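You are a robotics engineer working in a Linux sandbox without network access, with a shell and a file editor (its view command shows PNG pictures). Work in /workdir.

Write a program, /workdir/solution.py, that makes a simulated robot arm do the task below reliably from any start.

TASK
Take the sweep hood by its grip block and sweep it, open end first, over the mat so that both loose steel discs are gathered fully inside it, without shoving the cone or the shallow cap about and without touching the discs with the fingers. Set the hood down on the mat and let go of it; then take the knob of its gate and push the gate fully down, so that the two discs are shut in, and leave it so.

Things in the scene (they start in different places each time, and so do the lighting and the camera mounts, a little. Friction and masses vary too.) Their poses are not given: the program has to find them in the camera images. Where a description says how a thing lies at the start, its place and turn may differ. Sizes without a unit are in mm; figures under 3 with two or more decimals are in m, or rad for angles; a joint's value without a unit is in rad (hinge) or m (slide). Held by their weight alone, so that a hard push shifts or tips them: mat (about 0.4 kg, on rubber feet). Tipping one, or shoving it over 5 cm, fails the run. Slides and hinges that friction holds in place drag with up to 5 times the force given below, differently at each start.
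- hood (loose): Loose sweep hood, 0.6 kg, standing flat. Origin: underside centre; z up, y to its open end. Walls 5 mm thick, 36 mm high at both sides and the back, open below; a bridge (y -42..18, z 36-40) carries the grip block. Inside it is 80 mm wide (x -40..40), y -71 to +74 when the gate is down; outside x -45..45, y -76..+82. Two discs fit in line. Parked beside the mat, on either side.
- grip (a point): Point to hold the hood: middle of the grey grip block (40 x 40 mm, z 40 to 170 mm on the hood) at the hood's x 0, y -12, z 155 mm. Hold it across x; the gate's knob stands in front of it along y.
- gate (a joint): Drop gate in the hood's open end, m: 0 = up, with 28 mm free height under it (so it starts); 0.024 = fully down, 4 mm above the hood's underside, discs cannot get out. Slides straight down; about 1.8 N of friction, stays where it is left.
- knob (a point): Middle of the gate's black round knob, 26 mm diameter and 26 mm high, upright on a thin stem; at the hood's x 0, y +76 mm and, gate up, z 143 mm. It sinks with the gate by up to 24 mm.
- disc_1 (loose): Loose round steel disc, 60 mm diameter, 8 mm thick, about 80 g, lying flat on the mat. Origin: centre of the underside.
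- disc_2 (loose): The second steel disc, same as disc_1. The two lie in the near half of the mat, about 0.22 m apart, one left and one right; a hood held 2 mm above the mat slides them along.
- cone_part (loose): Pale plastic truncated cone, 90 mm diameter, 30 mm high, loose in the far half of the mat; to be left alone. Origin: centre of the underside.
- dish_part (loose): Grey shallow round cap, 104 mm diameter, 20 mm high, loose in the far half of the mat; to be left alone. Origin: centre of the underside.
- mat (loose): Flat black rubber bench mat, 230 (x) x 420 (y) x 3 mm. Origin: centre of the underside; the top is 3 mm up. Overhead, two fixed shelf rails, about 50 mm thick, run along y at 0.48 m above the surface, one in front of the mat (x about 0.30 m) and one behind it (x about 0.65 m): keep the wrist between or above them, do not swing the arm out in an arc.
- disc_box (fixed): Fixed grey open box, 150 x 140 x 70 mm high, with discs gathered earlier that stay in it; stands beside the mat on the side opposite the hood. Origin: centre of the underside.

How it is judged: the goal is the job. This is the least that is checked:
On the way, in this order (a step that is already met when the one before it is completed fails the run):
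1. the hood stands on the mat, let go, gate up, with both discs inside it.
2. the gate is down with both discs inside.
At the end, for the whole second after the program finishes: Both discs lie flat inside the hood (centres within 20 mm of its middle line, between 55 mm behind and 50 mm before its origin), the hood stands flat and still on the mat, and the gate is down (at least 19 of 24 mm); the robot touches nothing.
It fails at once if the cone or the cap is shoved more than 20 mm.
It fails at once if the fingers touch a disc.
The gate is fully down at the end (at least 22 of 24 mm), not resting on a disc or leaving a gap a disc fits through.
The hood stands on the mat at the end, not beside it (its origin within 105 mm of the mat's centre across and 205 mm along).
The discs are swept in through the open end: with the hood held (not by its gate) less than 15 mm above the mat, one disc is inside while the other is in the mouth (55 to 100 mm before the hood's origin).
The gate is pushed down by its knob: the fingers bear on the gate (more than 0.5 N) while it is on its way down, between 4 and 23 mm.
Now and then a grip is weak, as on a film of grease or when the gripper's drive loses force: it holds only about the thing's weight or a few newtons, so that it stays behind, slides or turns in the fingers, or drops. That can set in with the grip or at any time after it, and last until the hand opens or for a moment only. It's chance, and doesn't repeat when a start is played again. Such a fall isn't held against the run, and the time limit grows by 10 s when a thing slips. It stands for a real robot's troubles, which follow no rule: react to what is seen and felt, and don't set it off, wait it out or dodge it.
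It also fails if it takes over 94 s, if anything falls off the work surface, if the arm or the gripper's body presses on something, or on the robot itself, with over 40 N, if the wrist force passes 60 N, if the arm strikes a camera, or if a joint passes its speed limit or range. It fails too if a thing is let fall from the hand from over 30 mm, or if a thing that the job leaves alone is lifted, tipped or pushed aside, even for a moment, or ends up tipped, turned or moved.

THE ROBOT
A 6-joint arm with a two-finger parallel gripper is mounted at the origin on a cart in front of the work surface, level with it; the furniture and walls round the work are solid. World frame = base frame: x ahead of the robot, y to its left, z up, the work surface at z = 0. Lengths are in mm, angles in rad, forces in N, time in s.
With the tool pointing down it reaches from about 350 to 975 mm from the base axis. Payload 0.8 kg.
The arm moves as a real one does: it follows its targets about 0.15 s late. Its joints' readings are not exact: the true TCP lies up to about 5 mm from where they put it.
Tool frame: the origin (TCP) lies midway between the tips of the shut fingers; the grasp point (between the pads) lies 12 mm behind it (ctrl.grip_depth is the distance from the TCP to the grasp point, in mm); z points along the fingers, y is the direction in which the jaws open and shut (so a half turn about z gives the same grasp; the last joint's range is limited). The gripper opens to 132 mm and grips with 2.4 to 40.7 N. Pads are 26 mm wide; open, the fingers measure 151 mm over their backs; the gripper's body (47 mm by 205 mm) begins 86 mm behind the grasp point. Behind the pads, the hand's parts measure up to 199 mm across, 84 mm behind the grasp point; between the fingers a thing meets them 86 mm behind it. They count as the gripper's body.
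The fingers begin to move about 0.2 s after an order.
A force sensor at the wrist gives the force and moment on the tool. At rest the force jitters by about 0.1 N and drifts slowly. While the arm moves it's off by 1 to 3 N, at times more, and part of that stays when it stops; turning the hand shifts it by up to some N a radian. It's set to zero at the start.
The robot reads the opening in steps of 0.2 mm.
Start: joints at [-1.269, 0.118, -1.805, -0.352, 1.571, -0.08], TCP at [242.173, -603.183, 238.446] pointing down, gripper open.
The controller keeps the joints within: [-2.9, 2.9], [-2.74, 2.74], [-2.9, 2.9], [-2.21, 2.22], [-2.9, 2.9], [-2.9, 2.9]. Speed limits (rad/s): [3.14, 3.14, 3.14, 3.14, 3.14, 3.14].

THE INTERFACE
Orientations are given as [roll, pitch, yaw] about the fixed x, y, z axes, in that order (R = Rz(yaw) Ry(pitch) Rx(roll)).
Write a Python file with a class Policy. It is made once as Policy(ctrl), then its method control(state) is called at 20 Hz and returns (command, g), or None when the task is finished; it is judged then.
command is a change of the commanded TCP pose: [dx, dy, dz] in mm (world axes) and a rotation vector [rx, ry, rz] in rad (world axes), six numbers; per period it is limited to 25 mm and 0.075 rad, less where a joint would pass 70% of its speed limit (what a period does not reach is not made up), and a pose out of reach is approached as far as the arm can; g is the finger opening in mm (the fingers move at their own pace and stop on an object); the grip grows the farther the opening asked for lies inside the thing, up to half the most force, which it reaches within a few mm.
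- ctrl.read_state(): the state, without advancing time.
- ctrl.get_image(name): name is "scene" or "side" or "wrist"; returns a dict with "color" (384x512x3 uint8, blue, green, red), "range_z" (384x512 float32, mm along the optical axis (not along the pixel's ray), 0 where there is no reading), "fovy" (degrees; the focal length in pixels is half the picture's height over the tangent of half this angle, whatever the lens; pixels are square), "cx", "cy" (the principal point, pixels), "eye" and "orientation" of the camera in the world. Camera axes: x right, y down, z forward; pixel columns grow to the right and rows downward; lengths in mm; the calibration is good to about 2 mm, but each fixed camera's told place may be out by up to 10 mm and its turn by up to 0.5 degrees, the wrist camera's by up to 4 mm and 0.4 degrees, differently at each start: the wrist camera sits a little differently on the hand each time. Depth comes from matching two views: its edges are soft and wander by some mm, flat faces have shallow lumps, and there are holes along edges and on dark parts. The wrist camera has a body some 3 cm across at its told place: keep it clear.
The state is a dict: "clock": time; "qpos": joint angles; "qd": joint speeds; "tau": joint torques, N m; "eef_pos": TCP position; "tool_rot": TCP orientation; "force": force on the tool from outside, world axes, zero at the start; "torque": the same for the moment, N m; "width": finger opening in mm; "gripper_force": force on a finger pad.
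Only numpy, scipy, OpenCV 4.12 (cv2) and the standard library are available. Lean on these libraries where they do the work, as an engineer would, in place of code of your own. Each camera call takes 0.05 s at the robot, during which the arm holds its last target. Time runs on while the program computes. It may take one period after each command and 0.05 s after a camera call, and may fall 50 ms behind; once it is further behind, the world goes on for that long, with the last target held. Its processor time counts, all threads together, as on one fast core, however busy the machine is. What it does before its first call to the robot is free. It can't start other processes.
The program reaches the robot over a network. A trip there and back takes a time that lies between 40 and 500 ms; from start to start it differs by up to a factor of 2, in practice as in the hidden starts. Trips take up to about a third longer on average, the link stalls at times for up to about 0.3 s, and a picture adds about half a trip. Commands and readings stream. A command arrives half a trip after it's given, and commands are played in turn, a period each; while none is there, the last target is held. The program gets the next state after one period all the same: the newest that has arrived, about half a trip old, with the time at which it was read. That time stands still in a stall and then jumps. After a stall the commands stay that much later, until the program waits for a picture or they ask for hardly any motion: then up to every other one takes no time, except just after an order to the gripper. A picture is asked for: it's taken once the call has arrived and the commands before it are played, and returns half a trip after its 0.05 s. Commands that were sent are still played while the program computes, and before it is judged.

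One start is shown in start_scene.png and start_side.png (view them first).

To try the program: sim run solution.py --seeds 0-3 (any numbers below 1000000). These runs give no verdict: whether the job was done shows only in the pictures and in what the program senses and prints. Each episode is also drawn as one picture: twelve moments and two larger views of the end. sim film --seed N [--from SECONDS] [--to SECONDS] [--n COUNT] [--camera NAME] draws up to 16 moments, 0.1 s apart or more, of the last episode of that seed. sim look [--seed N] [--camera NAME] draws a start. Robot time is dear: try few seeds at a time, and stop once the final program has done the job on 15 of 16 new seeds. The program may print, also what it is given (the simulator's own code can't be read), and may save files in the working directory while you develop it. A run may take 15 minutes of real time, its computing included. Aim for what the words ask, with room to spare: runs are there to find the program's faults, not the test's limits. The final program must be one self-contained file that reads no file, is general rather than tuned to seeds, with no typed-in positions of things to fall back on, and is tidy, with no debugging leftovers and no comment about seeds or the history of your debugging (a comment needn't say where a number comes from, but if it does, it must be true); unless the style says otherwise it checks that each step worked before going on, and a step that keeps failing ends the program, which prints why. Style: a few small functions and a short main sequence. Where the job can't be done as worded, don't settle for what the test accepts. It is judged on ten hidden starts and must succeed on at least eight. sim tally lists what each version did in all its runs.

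View /workdir/start_scene.png

View /workdir/start_side.png

```bash
cd /workdir; ls -la; sim --help; sim run --help; sim look --help; sim film --help; python3 -V; nproc
```

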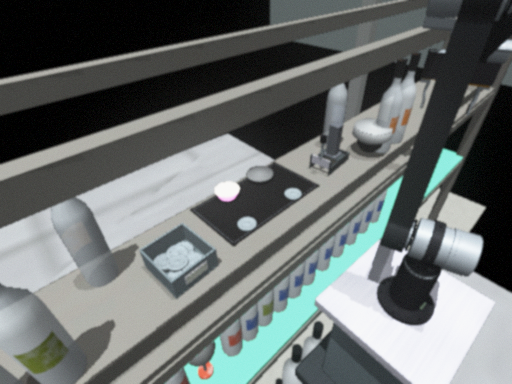

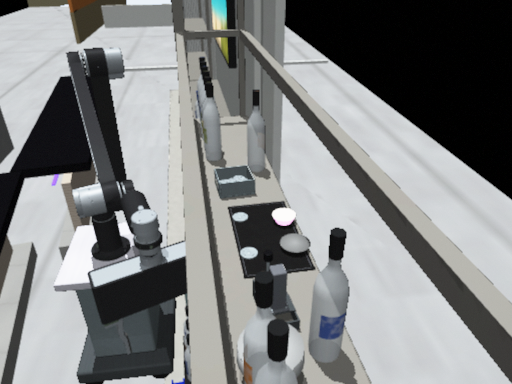

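```text
total 596
drwxr-xr-x  3 agent agent   4096 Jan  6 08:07 .
drwxr-xr-x 23 root  root    4096 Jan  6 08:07 ..
drwxr-xr-x  2 agent agent   4096 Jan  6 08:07 pics
-rw-r--r--  1 agent agent 336610 Jan  1  1970 start_scene.png
-rw-r--r--  1 agent agent 256498 Jan  1  1970 start_side.png
usage: sim [-h] {run,look,film,tally} ...

positional arguments:
  {run,look,film,tally}

options:
  -h, --help            show this help message and exit
usage: sim run [-h] [--seeds SEEDS] [--film] program

positional arguments:
  program

options:
  -h, --help     show this help message and exit
  --seeds SEEDS
  --film
usage: sim look [-h] [--seed SEED] [--camera CAMERA]

options:
  -h, --help       show this help message and exit
  --seed SEED
  --camera CAMERA
usage: sim film [-h] [--seed SEED] [--from START] [--to STOP] [--n N]
                [--camera CAMERA]

options:
  -h, --help       show this help message and exit
  --seed SEED
  --from START
  --to STOP
  --n N
  --camera CAMERA
Python 3.13.15
4
```

```bash
cd /workdir; for s in 1 2 3; do sim look --seed $s; done; sim look --seed 1 --camera wrist; ls pics
cat > probe.py <<'E'
import numpy as np, pickle, time
class Policy:
    def __init__(s, ctrl):
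        s.c=ctrl
        st=ctrl.read_state(); print(st); print(ctrl.grip_depth, [a for a in dir(ctrl) if not a.startswith('_')])
        d={n:ctrl.get_image(n) for n in ('scene','side','wrist')}
        for n in d: print(n,{k:v for k,v in d[n].items() if k not in('color','range_z')})
        d['st']=st
        print(ctrl.read_state()['clock'])
        import os
        i=0
        while os.path.exists(f'/workdir/d{i}.pkl'): i+=1
        pickle.dump(d,open(f'/workdir/d{i}.pkl','wb'))
    def control(s,state): return None
E
sim run probe.py --seeds 0-3; ls . pics
```

```text
picture: /workdir/pics/look_1.png
picture: /workdir/pics/look_2.png
picture: /workdir/pics/look_3.png
picture: /workdir/pics/look_4.png
look_1.png
look_2.png
look_3.png
look_4.png
seed 0: ran (2.34 s)
  peaks (forces smoothed over 0.04 s; joint_speed as a share of its limit): {'wrist_N': 0.03, 'joint_speed': 0.0}
  printed:
    {'clock': 0.0, 'qpos': array([-1.26915135,  0.11821524, -1.8055185 , -0.33664461,  1.57498966,
           -0.08022208]), 'qd': array([ 0.00117882, -0.00253063,  0.00408129, -0.00233234, -0.00105257,
           -0.00185555]), 'tau': array([ 1.02601206e-02, -1.90849389e+01,  1.51499591e+01, -1.80075070e+00,
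           -2.24508887e-03,  5.06396474e-03]), 'eef_pos': array([ 241.74090714, -599.29722407,  235.34923365]), 'tool_rot': array([-3.13610707,  0.01590437, -1.18891981]), 'force': array([0., 0., 0.]), 'torque': array([-5.90618834e-05, -8.31019568e-04,  5.02692379e-04]), 'gripper_force': 0.0, 'width': 132.328}
    11.5 ['MotionError', 'get_image', 'grip_depth', 'read_state']
    scene {'fovy': 65.20689366917269, 'cx': 256.32439874560714, 'cy': 188.20934058889023, 'eye': array([-99.14680692, 520.94073758, 666.29241828]), 'orientation': array([-2.20869649,  0.02336383, -2.2873829 ])}
    side {'fovy': 50.73946174199859, 'cx': 250.06144116124693, 'cy': 194.0649465460717, 'eye': array([  336.47988034, -1159.02097553,   844.18225997]), 'orientation': array([-2.11115948,  0.02311464, -0.13899516])}
    wrist {'fovy': 64.25364153749061, 'cx': 256.80647658922624, 'cy': 190.51645714767176, 'eye': array([ 270.32922716, -667.51202232,  401.80570256]), 'orientation': array([ 2.87496127,  0.00504711, -2.75933221])}
    0.925
seed 1: ran (3.1 s)
  peaks (forces smoothed over 0.04 s; joint_speed as a share of its limit): {'wrist_N': 0.03, 'joint_speed': 0.0}
  printed:
    {'clock': 0.0, 'qpos': array([-1.26912904,  0.11823569, -1.80554962, -0.33666682,  1.57499596,
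           -0.08016306]), 'qd': array([ 0.00034538, -0.00194311,  0.00425905, -0.0018809 ,  0.00126664,
           -0.00080393]), 'tau': array([ 1.30052463e-02, -1.91015386e+01,  1.51562244e+01, -1.79887076e+00,
            1.17434603e-02,  1.17887717e-02]), 'eef_pos': array([ 241.75373956, -599.28518796,  235.3211061 ]), 'tool_rot': array([-3.13609938,  0.01593345, -1.18895649]), 'force': array([0., 0., 0.]), 'torque': array([0.00963199, 0.00642096, 0.00362944]), 'gripper_force': 0.0, 'width': 132.328}
    11.5 ['MotionError', 'get_image', 'grip_depth', 'read_state']
    scene {'fovy': 65.20689366917269, 'cx': 256.32439874560714, 'cy': 188.20934058889023, 'eye': array([-81.24524316, 540.49396425, 665.13071832]), 'orientation': array([-2.20489551,  0.00667631, -2.23678022])}
    side {'fovy': 50.73946174199859, 'cx': 250.06144116124693, 'cy': 194.0649465460717, 'eye': array([  354.17377758, -1154.44517402,   867.86552529]), 'orientation': array([-2.14360105,  0.01091169, -0.12327526])}
    wrist {'fovy': 64.25364153749061, 'cx': 256.80647658922624, 'cy': 190.51645714767176, 'eye': array([ 270.34886795, -667.50445816,  401.80436712]), 'orientation': array([ 2.87496584,  0.00511703, -2.75930925])}
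    1.6333
seed 2: ran (2.72 s)
  peaks (forces smoothed over 0.04 s; joint_speed as a share of its limit): {'wrist_N': 0.03, 'joint_speed': 0.0}
  printed:
    {'clock': 0.0, 'qpos': array([-1.269099  ,  0.11823646, -1.80553527, -0.33664669,  1.57497168,
           -0.08014516]), 'qd': array([ 0.00019508, -0.00269559,  0.00605465, -0.00139589,  0.00068265,
           -0.00274176]), 'tau': array([ 1.03055965e-02, -1.91126972e+01,  1.51494644e+01, -1.80100306e+00,
           -1.09644132e-03, -9.11822552e-03]), 'eef_pos': array([ 241.76666442, -599.28052378,  235.32592641]), 'tool_rot': array([-3.13612334,  0.01594202, -1.18894434]), 'force': array([0., 0., 0.]), 'torque': array([-0.00014786,  0.00139932,  0.00105522]), 'gripper_force': 0.0, 'width': 132.328}
    11.5 ['MotionError', 'get_image', 'grip_depth', 'read_state']
    scene {'fovy': 65.20689366917269, 'cx': 256.32439874560714, 'cy': 188.20934058889023, 'eye': array([-105.09355104,  523.86368481,  670.91871302]), 'orientation': array([-2.21233769e+00,  1.71943011e-03, -2.25096901e+00])}
    side {'fovy': 50.73946174199859, 'cx': 250.06144116124693, 'cy': 194.0649465460717, 'eye': array([  360.35945307, -1157.03363357,   863.66007368]), 'orientation': array([-2.10469944,  0.01235397, -0.129846  ])}
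    wrist {'fovy': 64.25364153749061, 'cx': 256.80647658922624, 'cy': 190.51645714767176, 'eye': array([ 270.34610482, -667.50682547,  401.80315799]), 'orientation': array([ 2.87496519,  0.00510601, -2.75931195])}
    1.2667
seed 3: ran (2.35 s)
  peaks (forces smoothed over 0.04 s; joint_speed as a share of its limit): {'wrist_N': 0.03, 'joint_speed': 0.0}
  printed:
    {'clock': 0.0, 'qpos': array([-1.26912064,  0.11823244, -1.80555755, -0.33664922,  1.57502599,
           -0.08017482]), 'qd': array([-3.40013078e-06, -1.55338601e-03,  5.42012901e-03, -1.15597913e-03,
           -2.85724380e-04, -2.45872675e-03]), 'tau': array([-2.89471300e-04, -1.91314446e+01,  1.51466125e+01, -1.78680103e+00,
            4.87715220e-03, -1.81495659e-03]), 'eef_pos': array([ 241.7632226 , -599.27408947,  235.31573152]), 'tool_rot': array([-3.13606747,  0.01595319, -1.18893632]), 'force': array([0., 0., 0.]), 'torque': array([-0.00758273,  0.00118766,  0.00578051]), 'gripper_force': 0.0, 'width': 132.328}
    11.5 ['MotionError', 'get_image', 'grip_depth', 'read_state']
    scene {'fovy': 65.20689366917269, 'cx': 256.32439874560714, 'cy': 188.20934058889023, 'eye': array([-94.23903412, 536.44318875, 675.47228041]), 'orientation': array([-2.20569938, -0.01993243, -2.22494105])}
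    side {'fovy': 50.73946174199859, 'cx': 250.06144116124693, 'cy': 194.0649465460717, 'eye': array([  336.00455725, -1157.70427702,   861.0551518 ]), 'orientation': array([-2.12656861, -0.02633819, -0.12409698])}
    wrist {'fovy': 64.25364153749061, 'cx': 256.80647658922624, 'cy': 190.51645714767176, 'eye': array([ 270.32880972, -667.5124724 ,  401.80456992]), 'orientation': array([ 2.8749604 ,  0.00504699, -2.75933211])}
    0.9083
4 run
.:
d0.pkl
d1.pkl
d2.pkl
d3.pkl
pics
probe.py
start_scene.png
start_side.png

pics:
look_1.png
look_2.png
look_3.png
look_4.png
```

```bash
cd /workdir; cat > v.py <<'E'
import numpy as np,pickle,cv2
from scipy.spatial.transform import Rotation as Ro
def cloud(im):
    z=im['range_z']; h,w=z.shape; f=h/2/np.tan(np.radians(im['fovy'])/2)
    u,v=np.meshgrid(np.arange(w),np.arange(h))
    p=np.stack([(u-im['cx'])/f*z,(v-im['cy'])/f*z,z],-1)
    return p@Ro.from_euler('xyz',im['orientation']).as_matrix().T+im['eye'], z>0
def top(ims,zr=(-20,200),x=(100,900),y=(-900,900),s=2):
    H=np.full(((x[1]-x[0])//s,(y[1]-y[0])//s),-999.);C=np.zeros(H.shape+(3,),np.uint8)
    for im in ims:
        P,m=cloud(im); m=m&(P[...,2]>zr[0])&(P[...,2]<zr[1])&(P[...,0]>x[0]+4)&(P[...,0]<x[1]-4)&(P[...,1]>y[0]+4)&(P[...,1]<y[1]-4)
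        p=P[m];c=im['color'][m];o=np.argsort(p[:,2]);p=p[o];c=c[o]
        i=((x[1]-p[:,0])/s).astype(int);j=((y[1]-p[:,1])/s).astype(int)
        H[i,j]=p[:,2];C[i,j]=c
    D=cv2.applyColorMap(np.clip((H-zr[0])/(zr[1]-zr[0])*255,0,255).astype(np.uint8),cv2.COLORMAP_TURBO);D[H<-900]=0
    return C,D
if __name__=='__main__':
    rows=[]
    for k in range(4):
        d=pickle.load(open(f'd{k}.pkl','rb'))
        rows.append(np.hstack([d[n]['color'] for n in('scene','side','wrist')]))
    cv2.imwrite('a.png',np.vstack(rows))
    rows=[]
    for k in range(4):
        d=pickle.load(open(f'd{k}.pkl','rb'))
        rows.append(np.hstack(top([d['scene'],d['side']],zr=(-20,560 if k==0 else 400))))
    cv2.imwrite('b.png',np.vstack(rows))
E
python3 v.py
```

View /workdir/a.png

View /workdir/b.png

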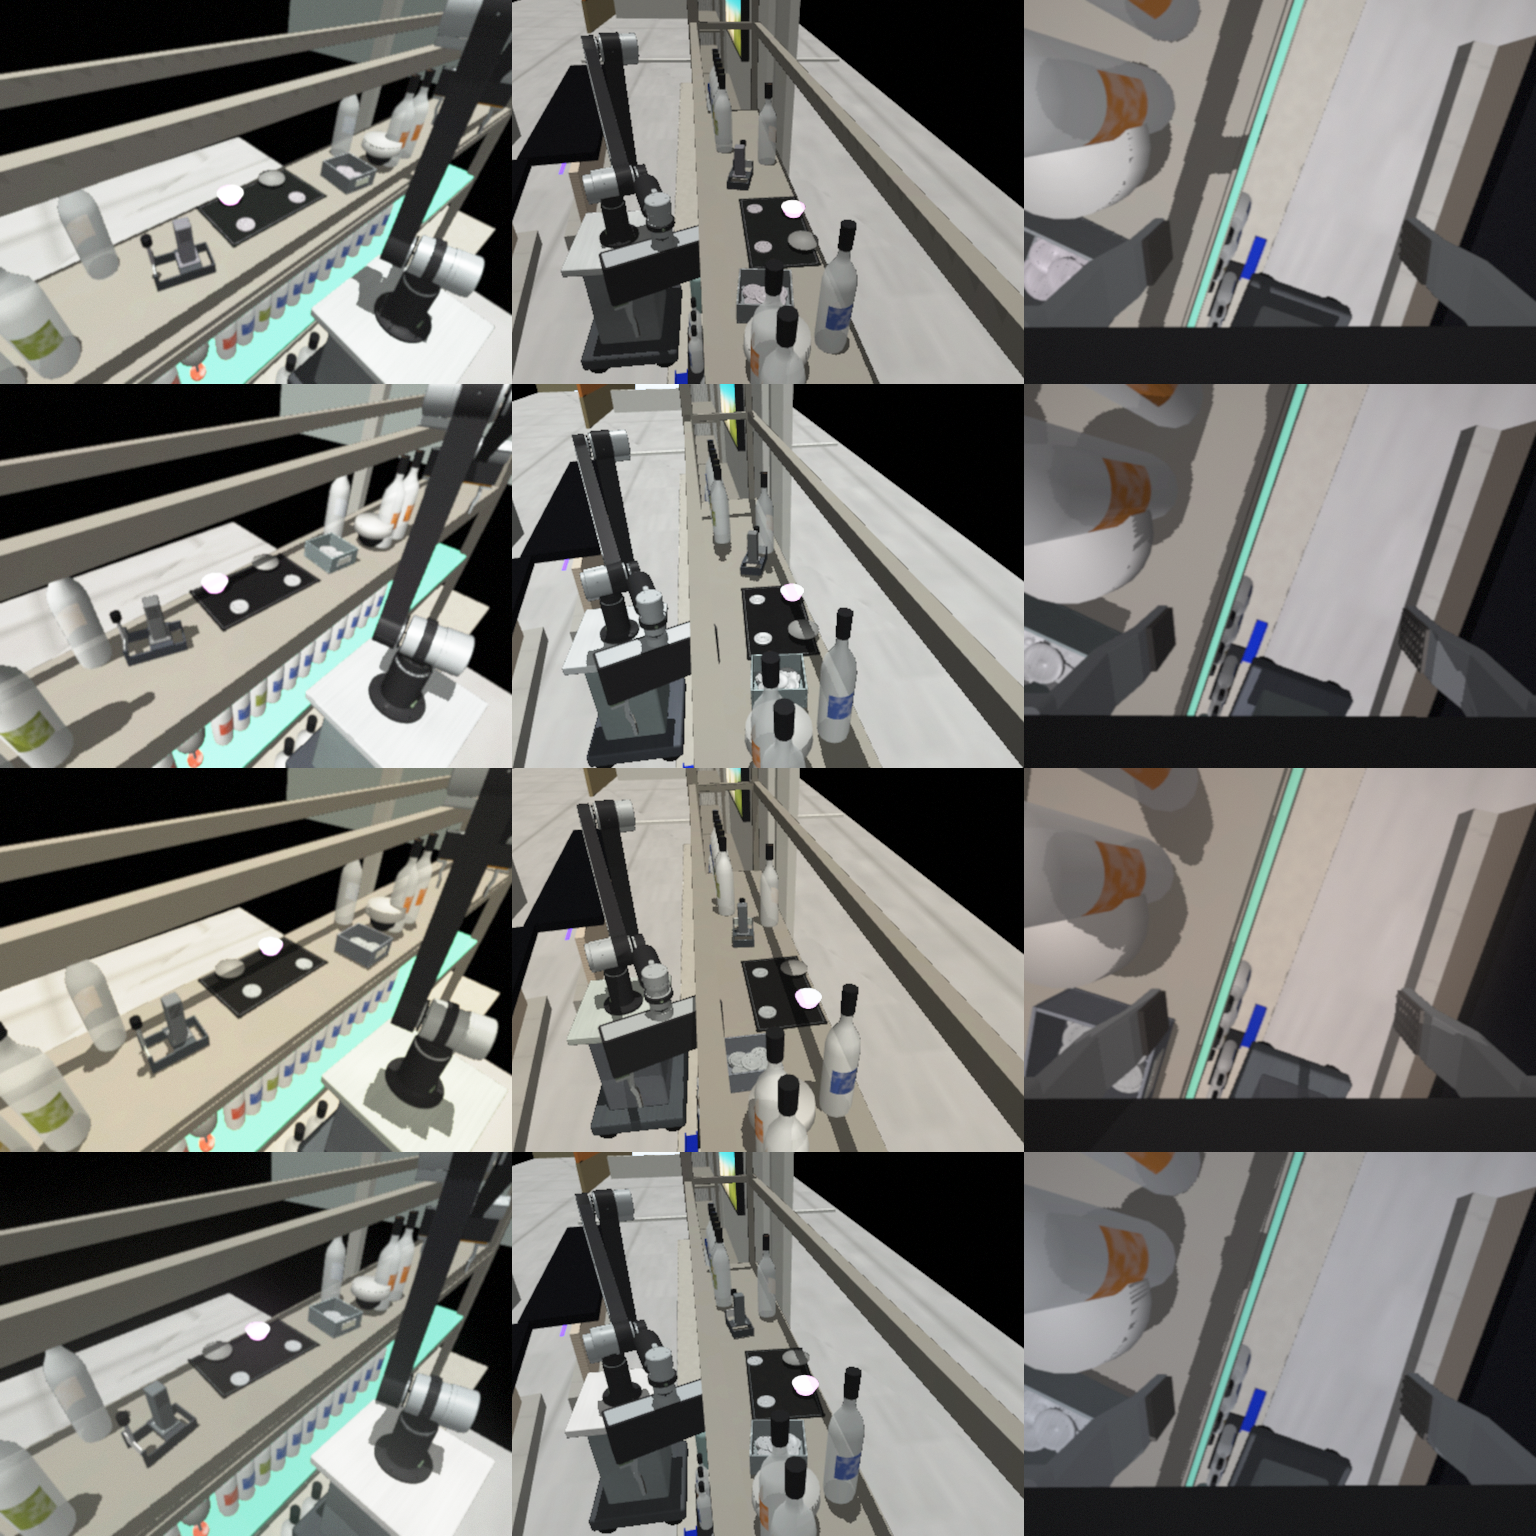

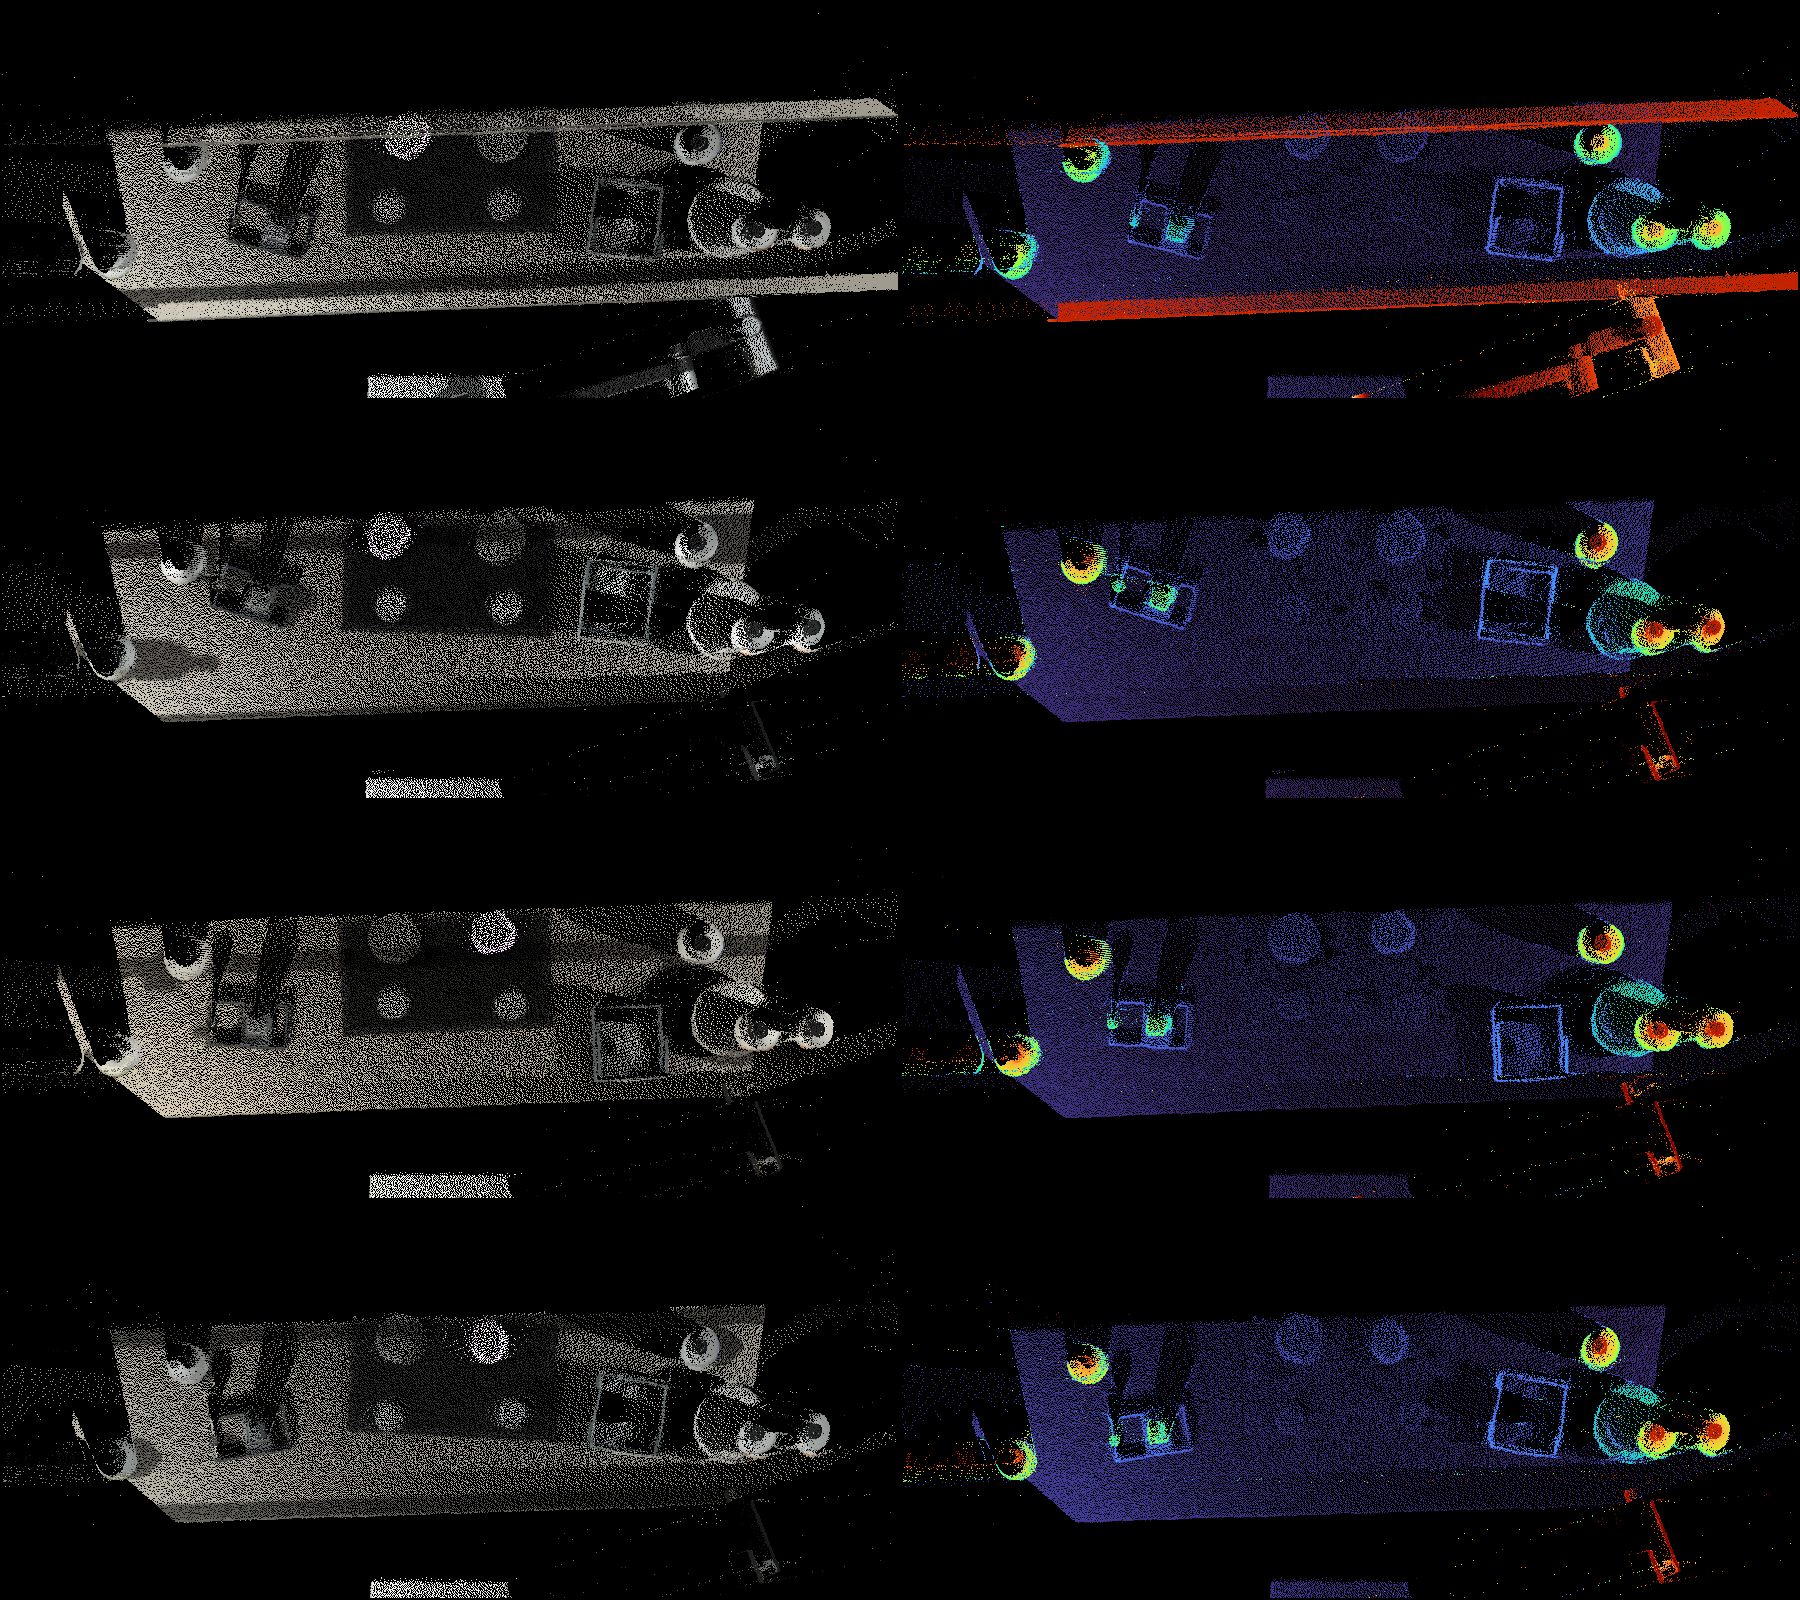

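```bash
cd /workdir; cat > v2.py <<'E'
from v import *
def proj(ims,A,B,ar,br,s=2,f=None):
    C=np.full(((br[1]-br[0])//s,(ar[1]-ar[0])//s,3),(60,20,20),np.uint8)
    for im in ims:
        P,m=cloud(im)
        if f: m&=f(P)
        p=P[m];c=im['color'][m]
        a=p@A;b=p@B
        k=(a>ar[0]+4)&(a<ar[1]-4)&(b>br[0]+4)&(b<br[1]-4)
        C[((br[1]-b[k])/s).astype(int),((a[k]-ar[0])/s).astype(int)]=np.clip(c[k].astype(int)+60,0,255)
    for g in range(ar[0],ar[1],100):
        cv2.line(C,((g-ar[0])//s,0),((g-ar[0])//s,9999),(0,90,0));cv2.putText(C,str(g),((g-ar[0])//s,12),0,.35,(0,255,255))
    for g in range(br[0],br[1],100):
        cv2.line(C,(0,(br[1]-g)//s),(9999,(br[1]-g)//s),(0,90,0));cv2.putText(C,str(g),(0,(br[1]-g)//s),0,.35,(0,255,255))
    return C
if __name__=='__main__':
    d=pickle.load(open('d0.pkl','rb'));ims=[d['scene'],d['side']]
    q=-1.269;r=np.array([np.cos(q),np.sin(q),0]);t=np.array([-np.sin(q),np.cos(q),0]);Z=np.array([0,0,1.])
    f=lambda P:(P[...,0]<400)&(np.abs(P@t)<200)
    a=proj(ims,r,Z,(-300,900),(-100,1200),f=f)
    b=proj(ims,t,Z,(-300,300),(-100,1200),f=f)
    c=proj(ims,np.array([1.,0,0]),Z,(-300,900),(-100,1200),f=lambda P:np.abs(P[...,1])<450)
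    cv2.imwrite('a.png',np.hstack([a,b,c]))
    for k in range(4):
        d=pickle.load(open(f'd{k}.pkl','rb'))
        for n in('scene','side'):
            P,m=cloud(d[n]);p=P[m]
            s=''
            for y in(-500,0,400):
              for xr in((230,400),(550,750)):
                q=p[(abs(p[:,1]-y)<40)&(p[:,0]>xr[0])&(p[:,0]<xr[1])&(p[:,2]>440)&(p[:,2]<600)]
                if len(q)>20: s+=f' y{y}: x{np.percentile(q[:,0],[2,98]).round()} z{np.percentile(q[:,2],[2,98]).round()}'
            print(k,n,s)
E
python3 v2.py
```

View /workdir/a.png

```text
0 scene  y-500: x[297. 307.] z[461. 494.] y-500: x[649. 677.] z[462. 511.] y0: x[281. 314.] z[459. 508.] y0: x[629. 658.] z[460. 510.] y400: x[264. 298.] z[458. 507.] y400: x[612. 645.] z[459. 508.]
0 side  y-500: x[231. 340.] z[478. 504.] y-500: x[654. 690.] z[455. 503.] y0: x[290. 324.] z[494. 499.] y0: x[637. 672.] z[451. 500.] y400: x[282. 308.] z[490. 495.] y400: x[623. 655.] z[453. 497.]
1 scene  y-500: x[292. 363.] z[446. 482.] y-500: x[644. 672.] z[445. 495.] y0: x[276. 309.] z[450. 499.] y0: x[626. 657.] z[449. 499.] y400: x[261. 294.] z[453. 502.] y400: x[611. 643.] z[452. 502.]
1 side  y-500: x[232. 339.] z[484. 508.] y-500: x[654. 689.] z[462. 510.] y0: x[287. 316.] z[506. 513.] y0: x[636. 670.] z[464. 514.] y400: x[271. 304.] z[459. 513.] y400: x[615. 648.] z[468. 516.]
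2 scene  y-500: x[302. 342.] z[448. 495.] y-500: x[654. 681.] z[449. 499.] y0: x[285. 317.] z[451. 501.] y0: x[633. 665.] z[452. 502.] y400: x[269. 303.] z[454. 503.] y400: x[618. 649.] z[454. 504.]
2 side  y-500: x[231. 338.] z[481. 504.] y-500: x[654. 689.] z[454. 504.] y0: x[288. 320.] z[500. 504.] y0: x[637. 673.] z[453. 501.] y400: x[275. 308.] z[494. 505.] y400: x[623. 661.] z[455. 500.]
3 scene  y-500: x[283. 310.] z[456. 505.] y-500: x[639. 664.] z[453. 502.] y0: x[275. 307.] z[459. 508.] y0: x[625. 654.] z[456. 506.] y400: x[262. 295.] z[461. 511.] y400: x[611. 642.] z[460. 509.]
3 side  y-500: x[232. 333.] z[478. 505.] y-500: x[649. 684.] z[453. 502.] y0: x[283. 317.] z[502. 507.] y0: x[630. 666.] z[456. 503.] y400: x[271. 300.] z[495. 510.] y400: x[613. 655.] z[454. 504.]
```

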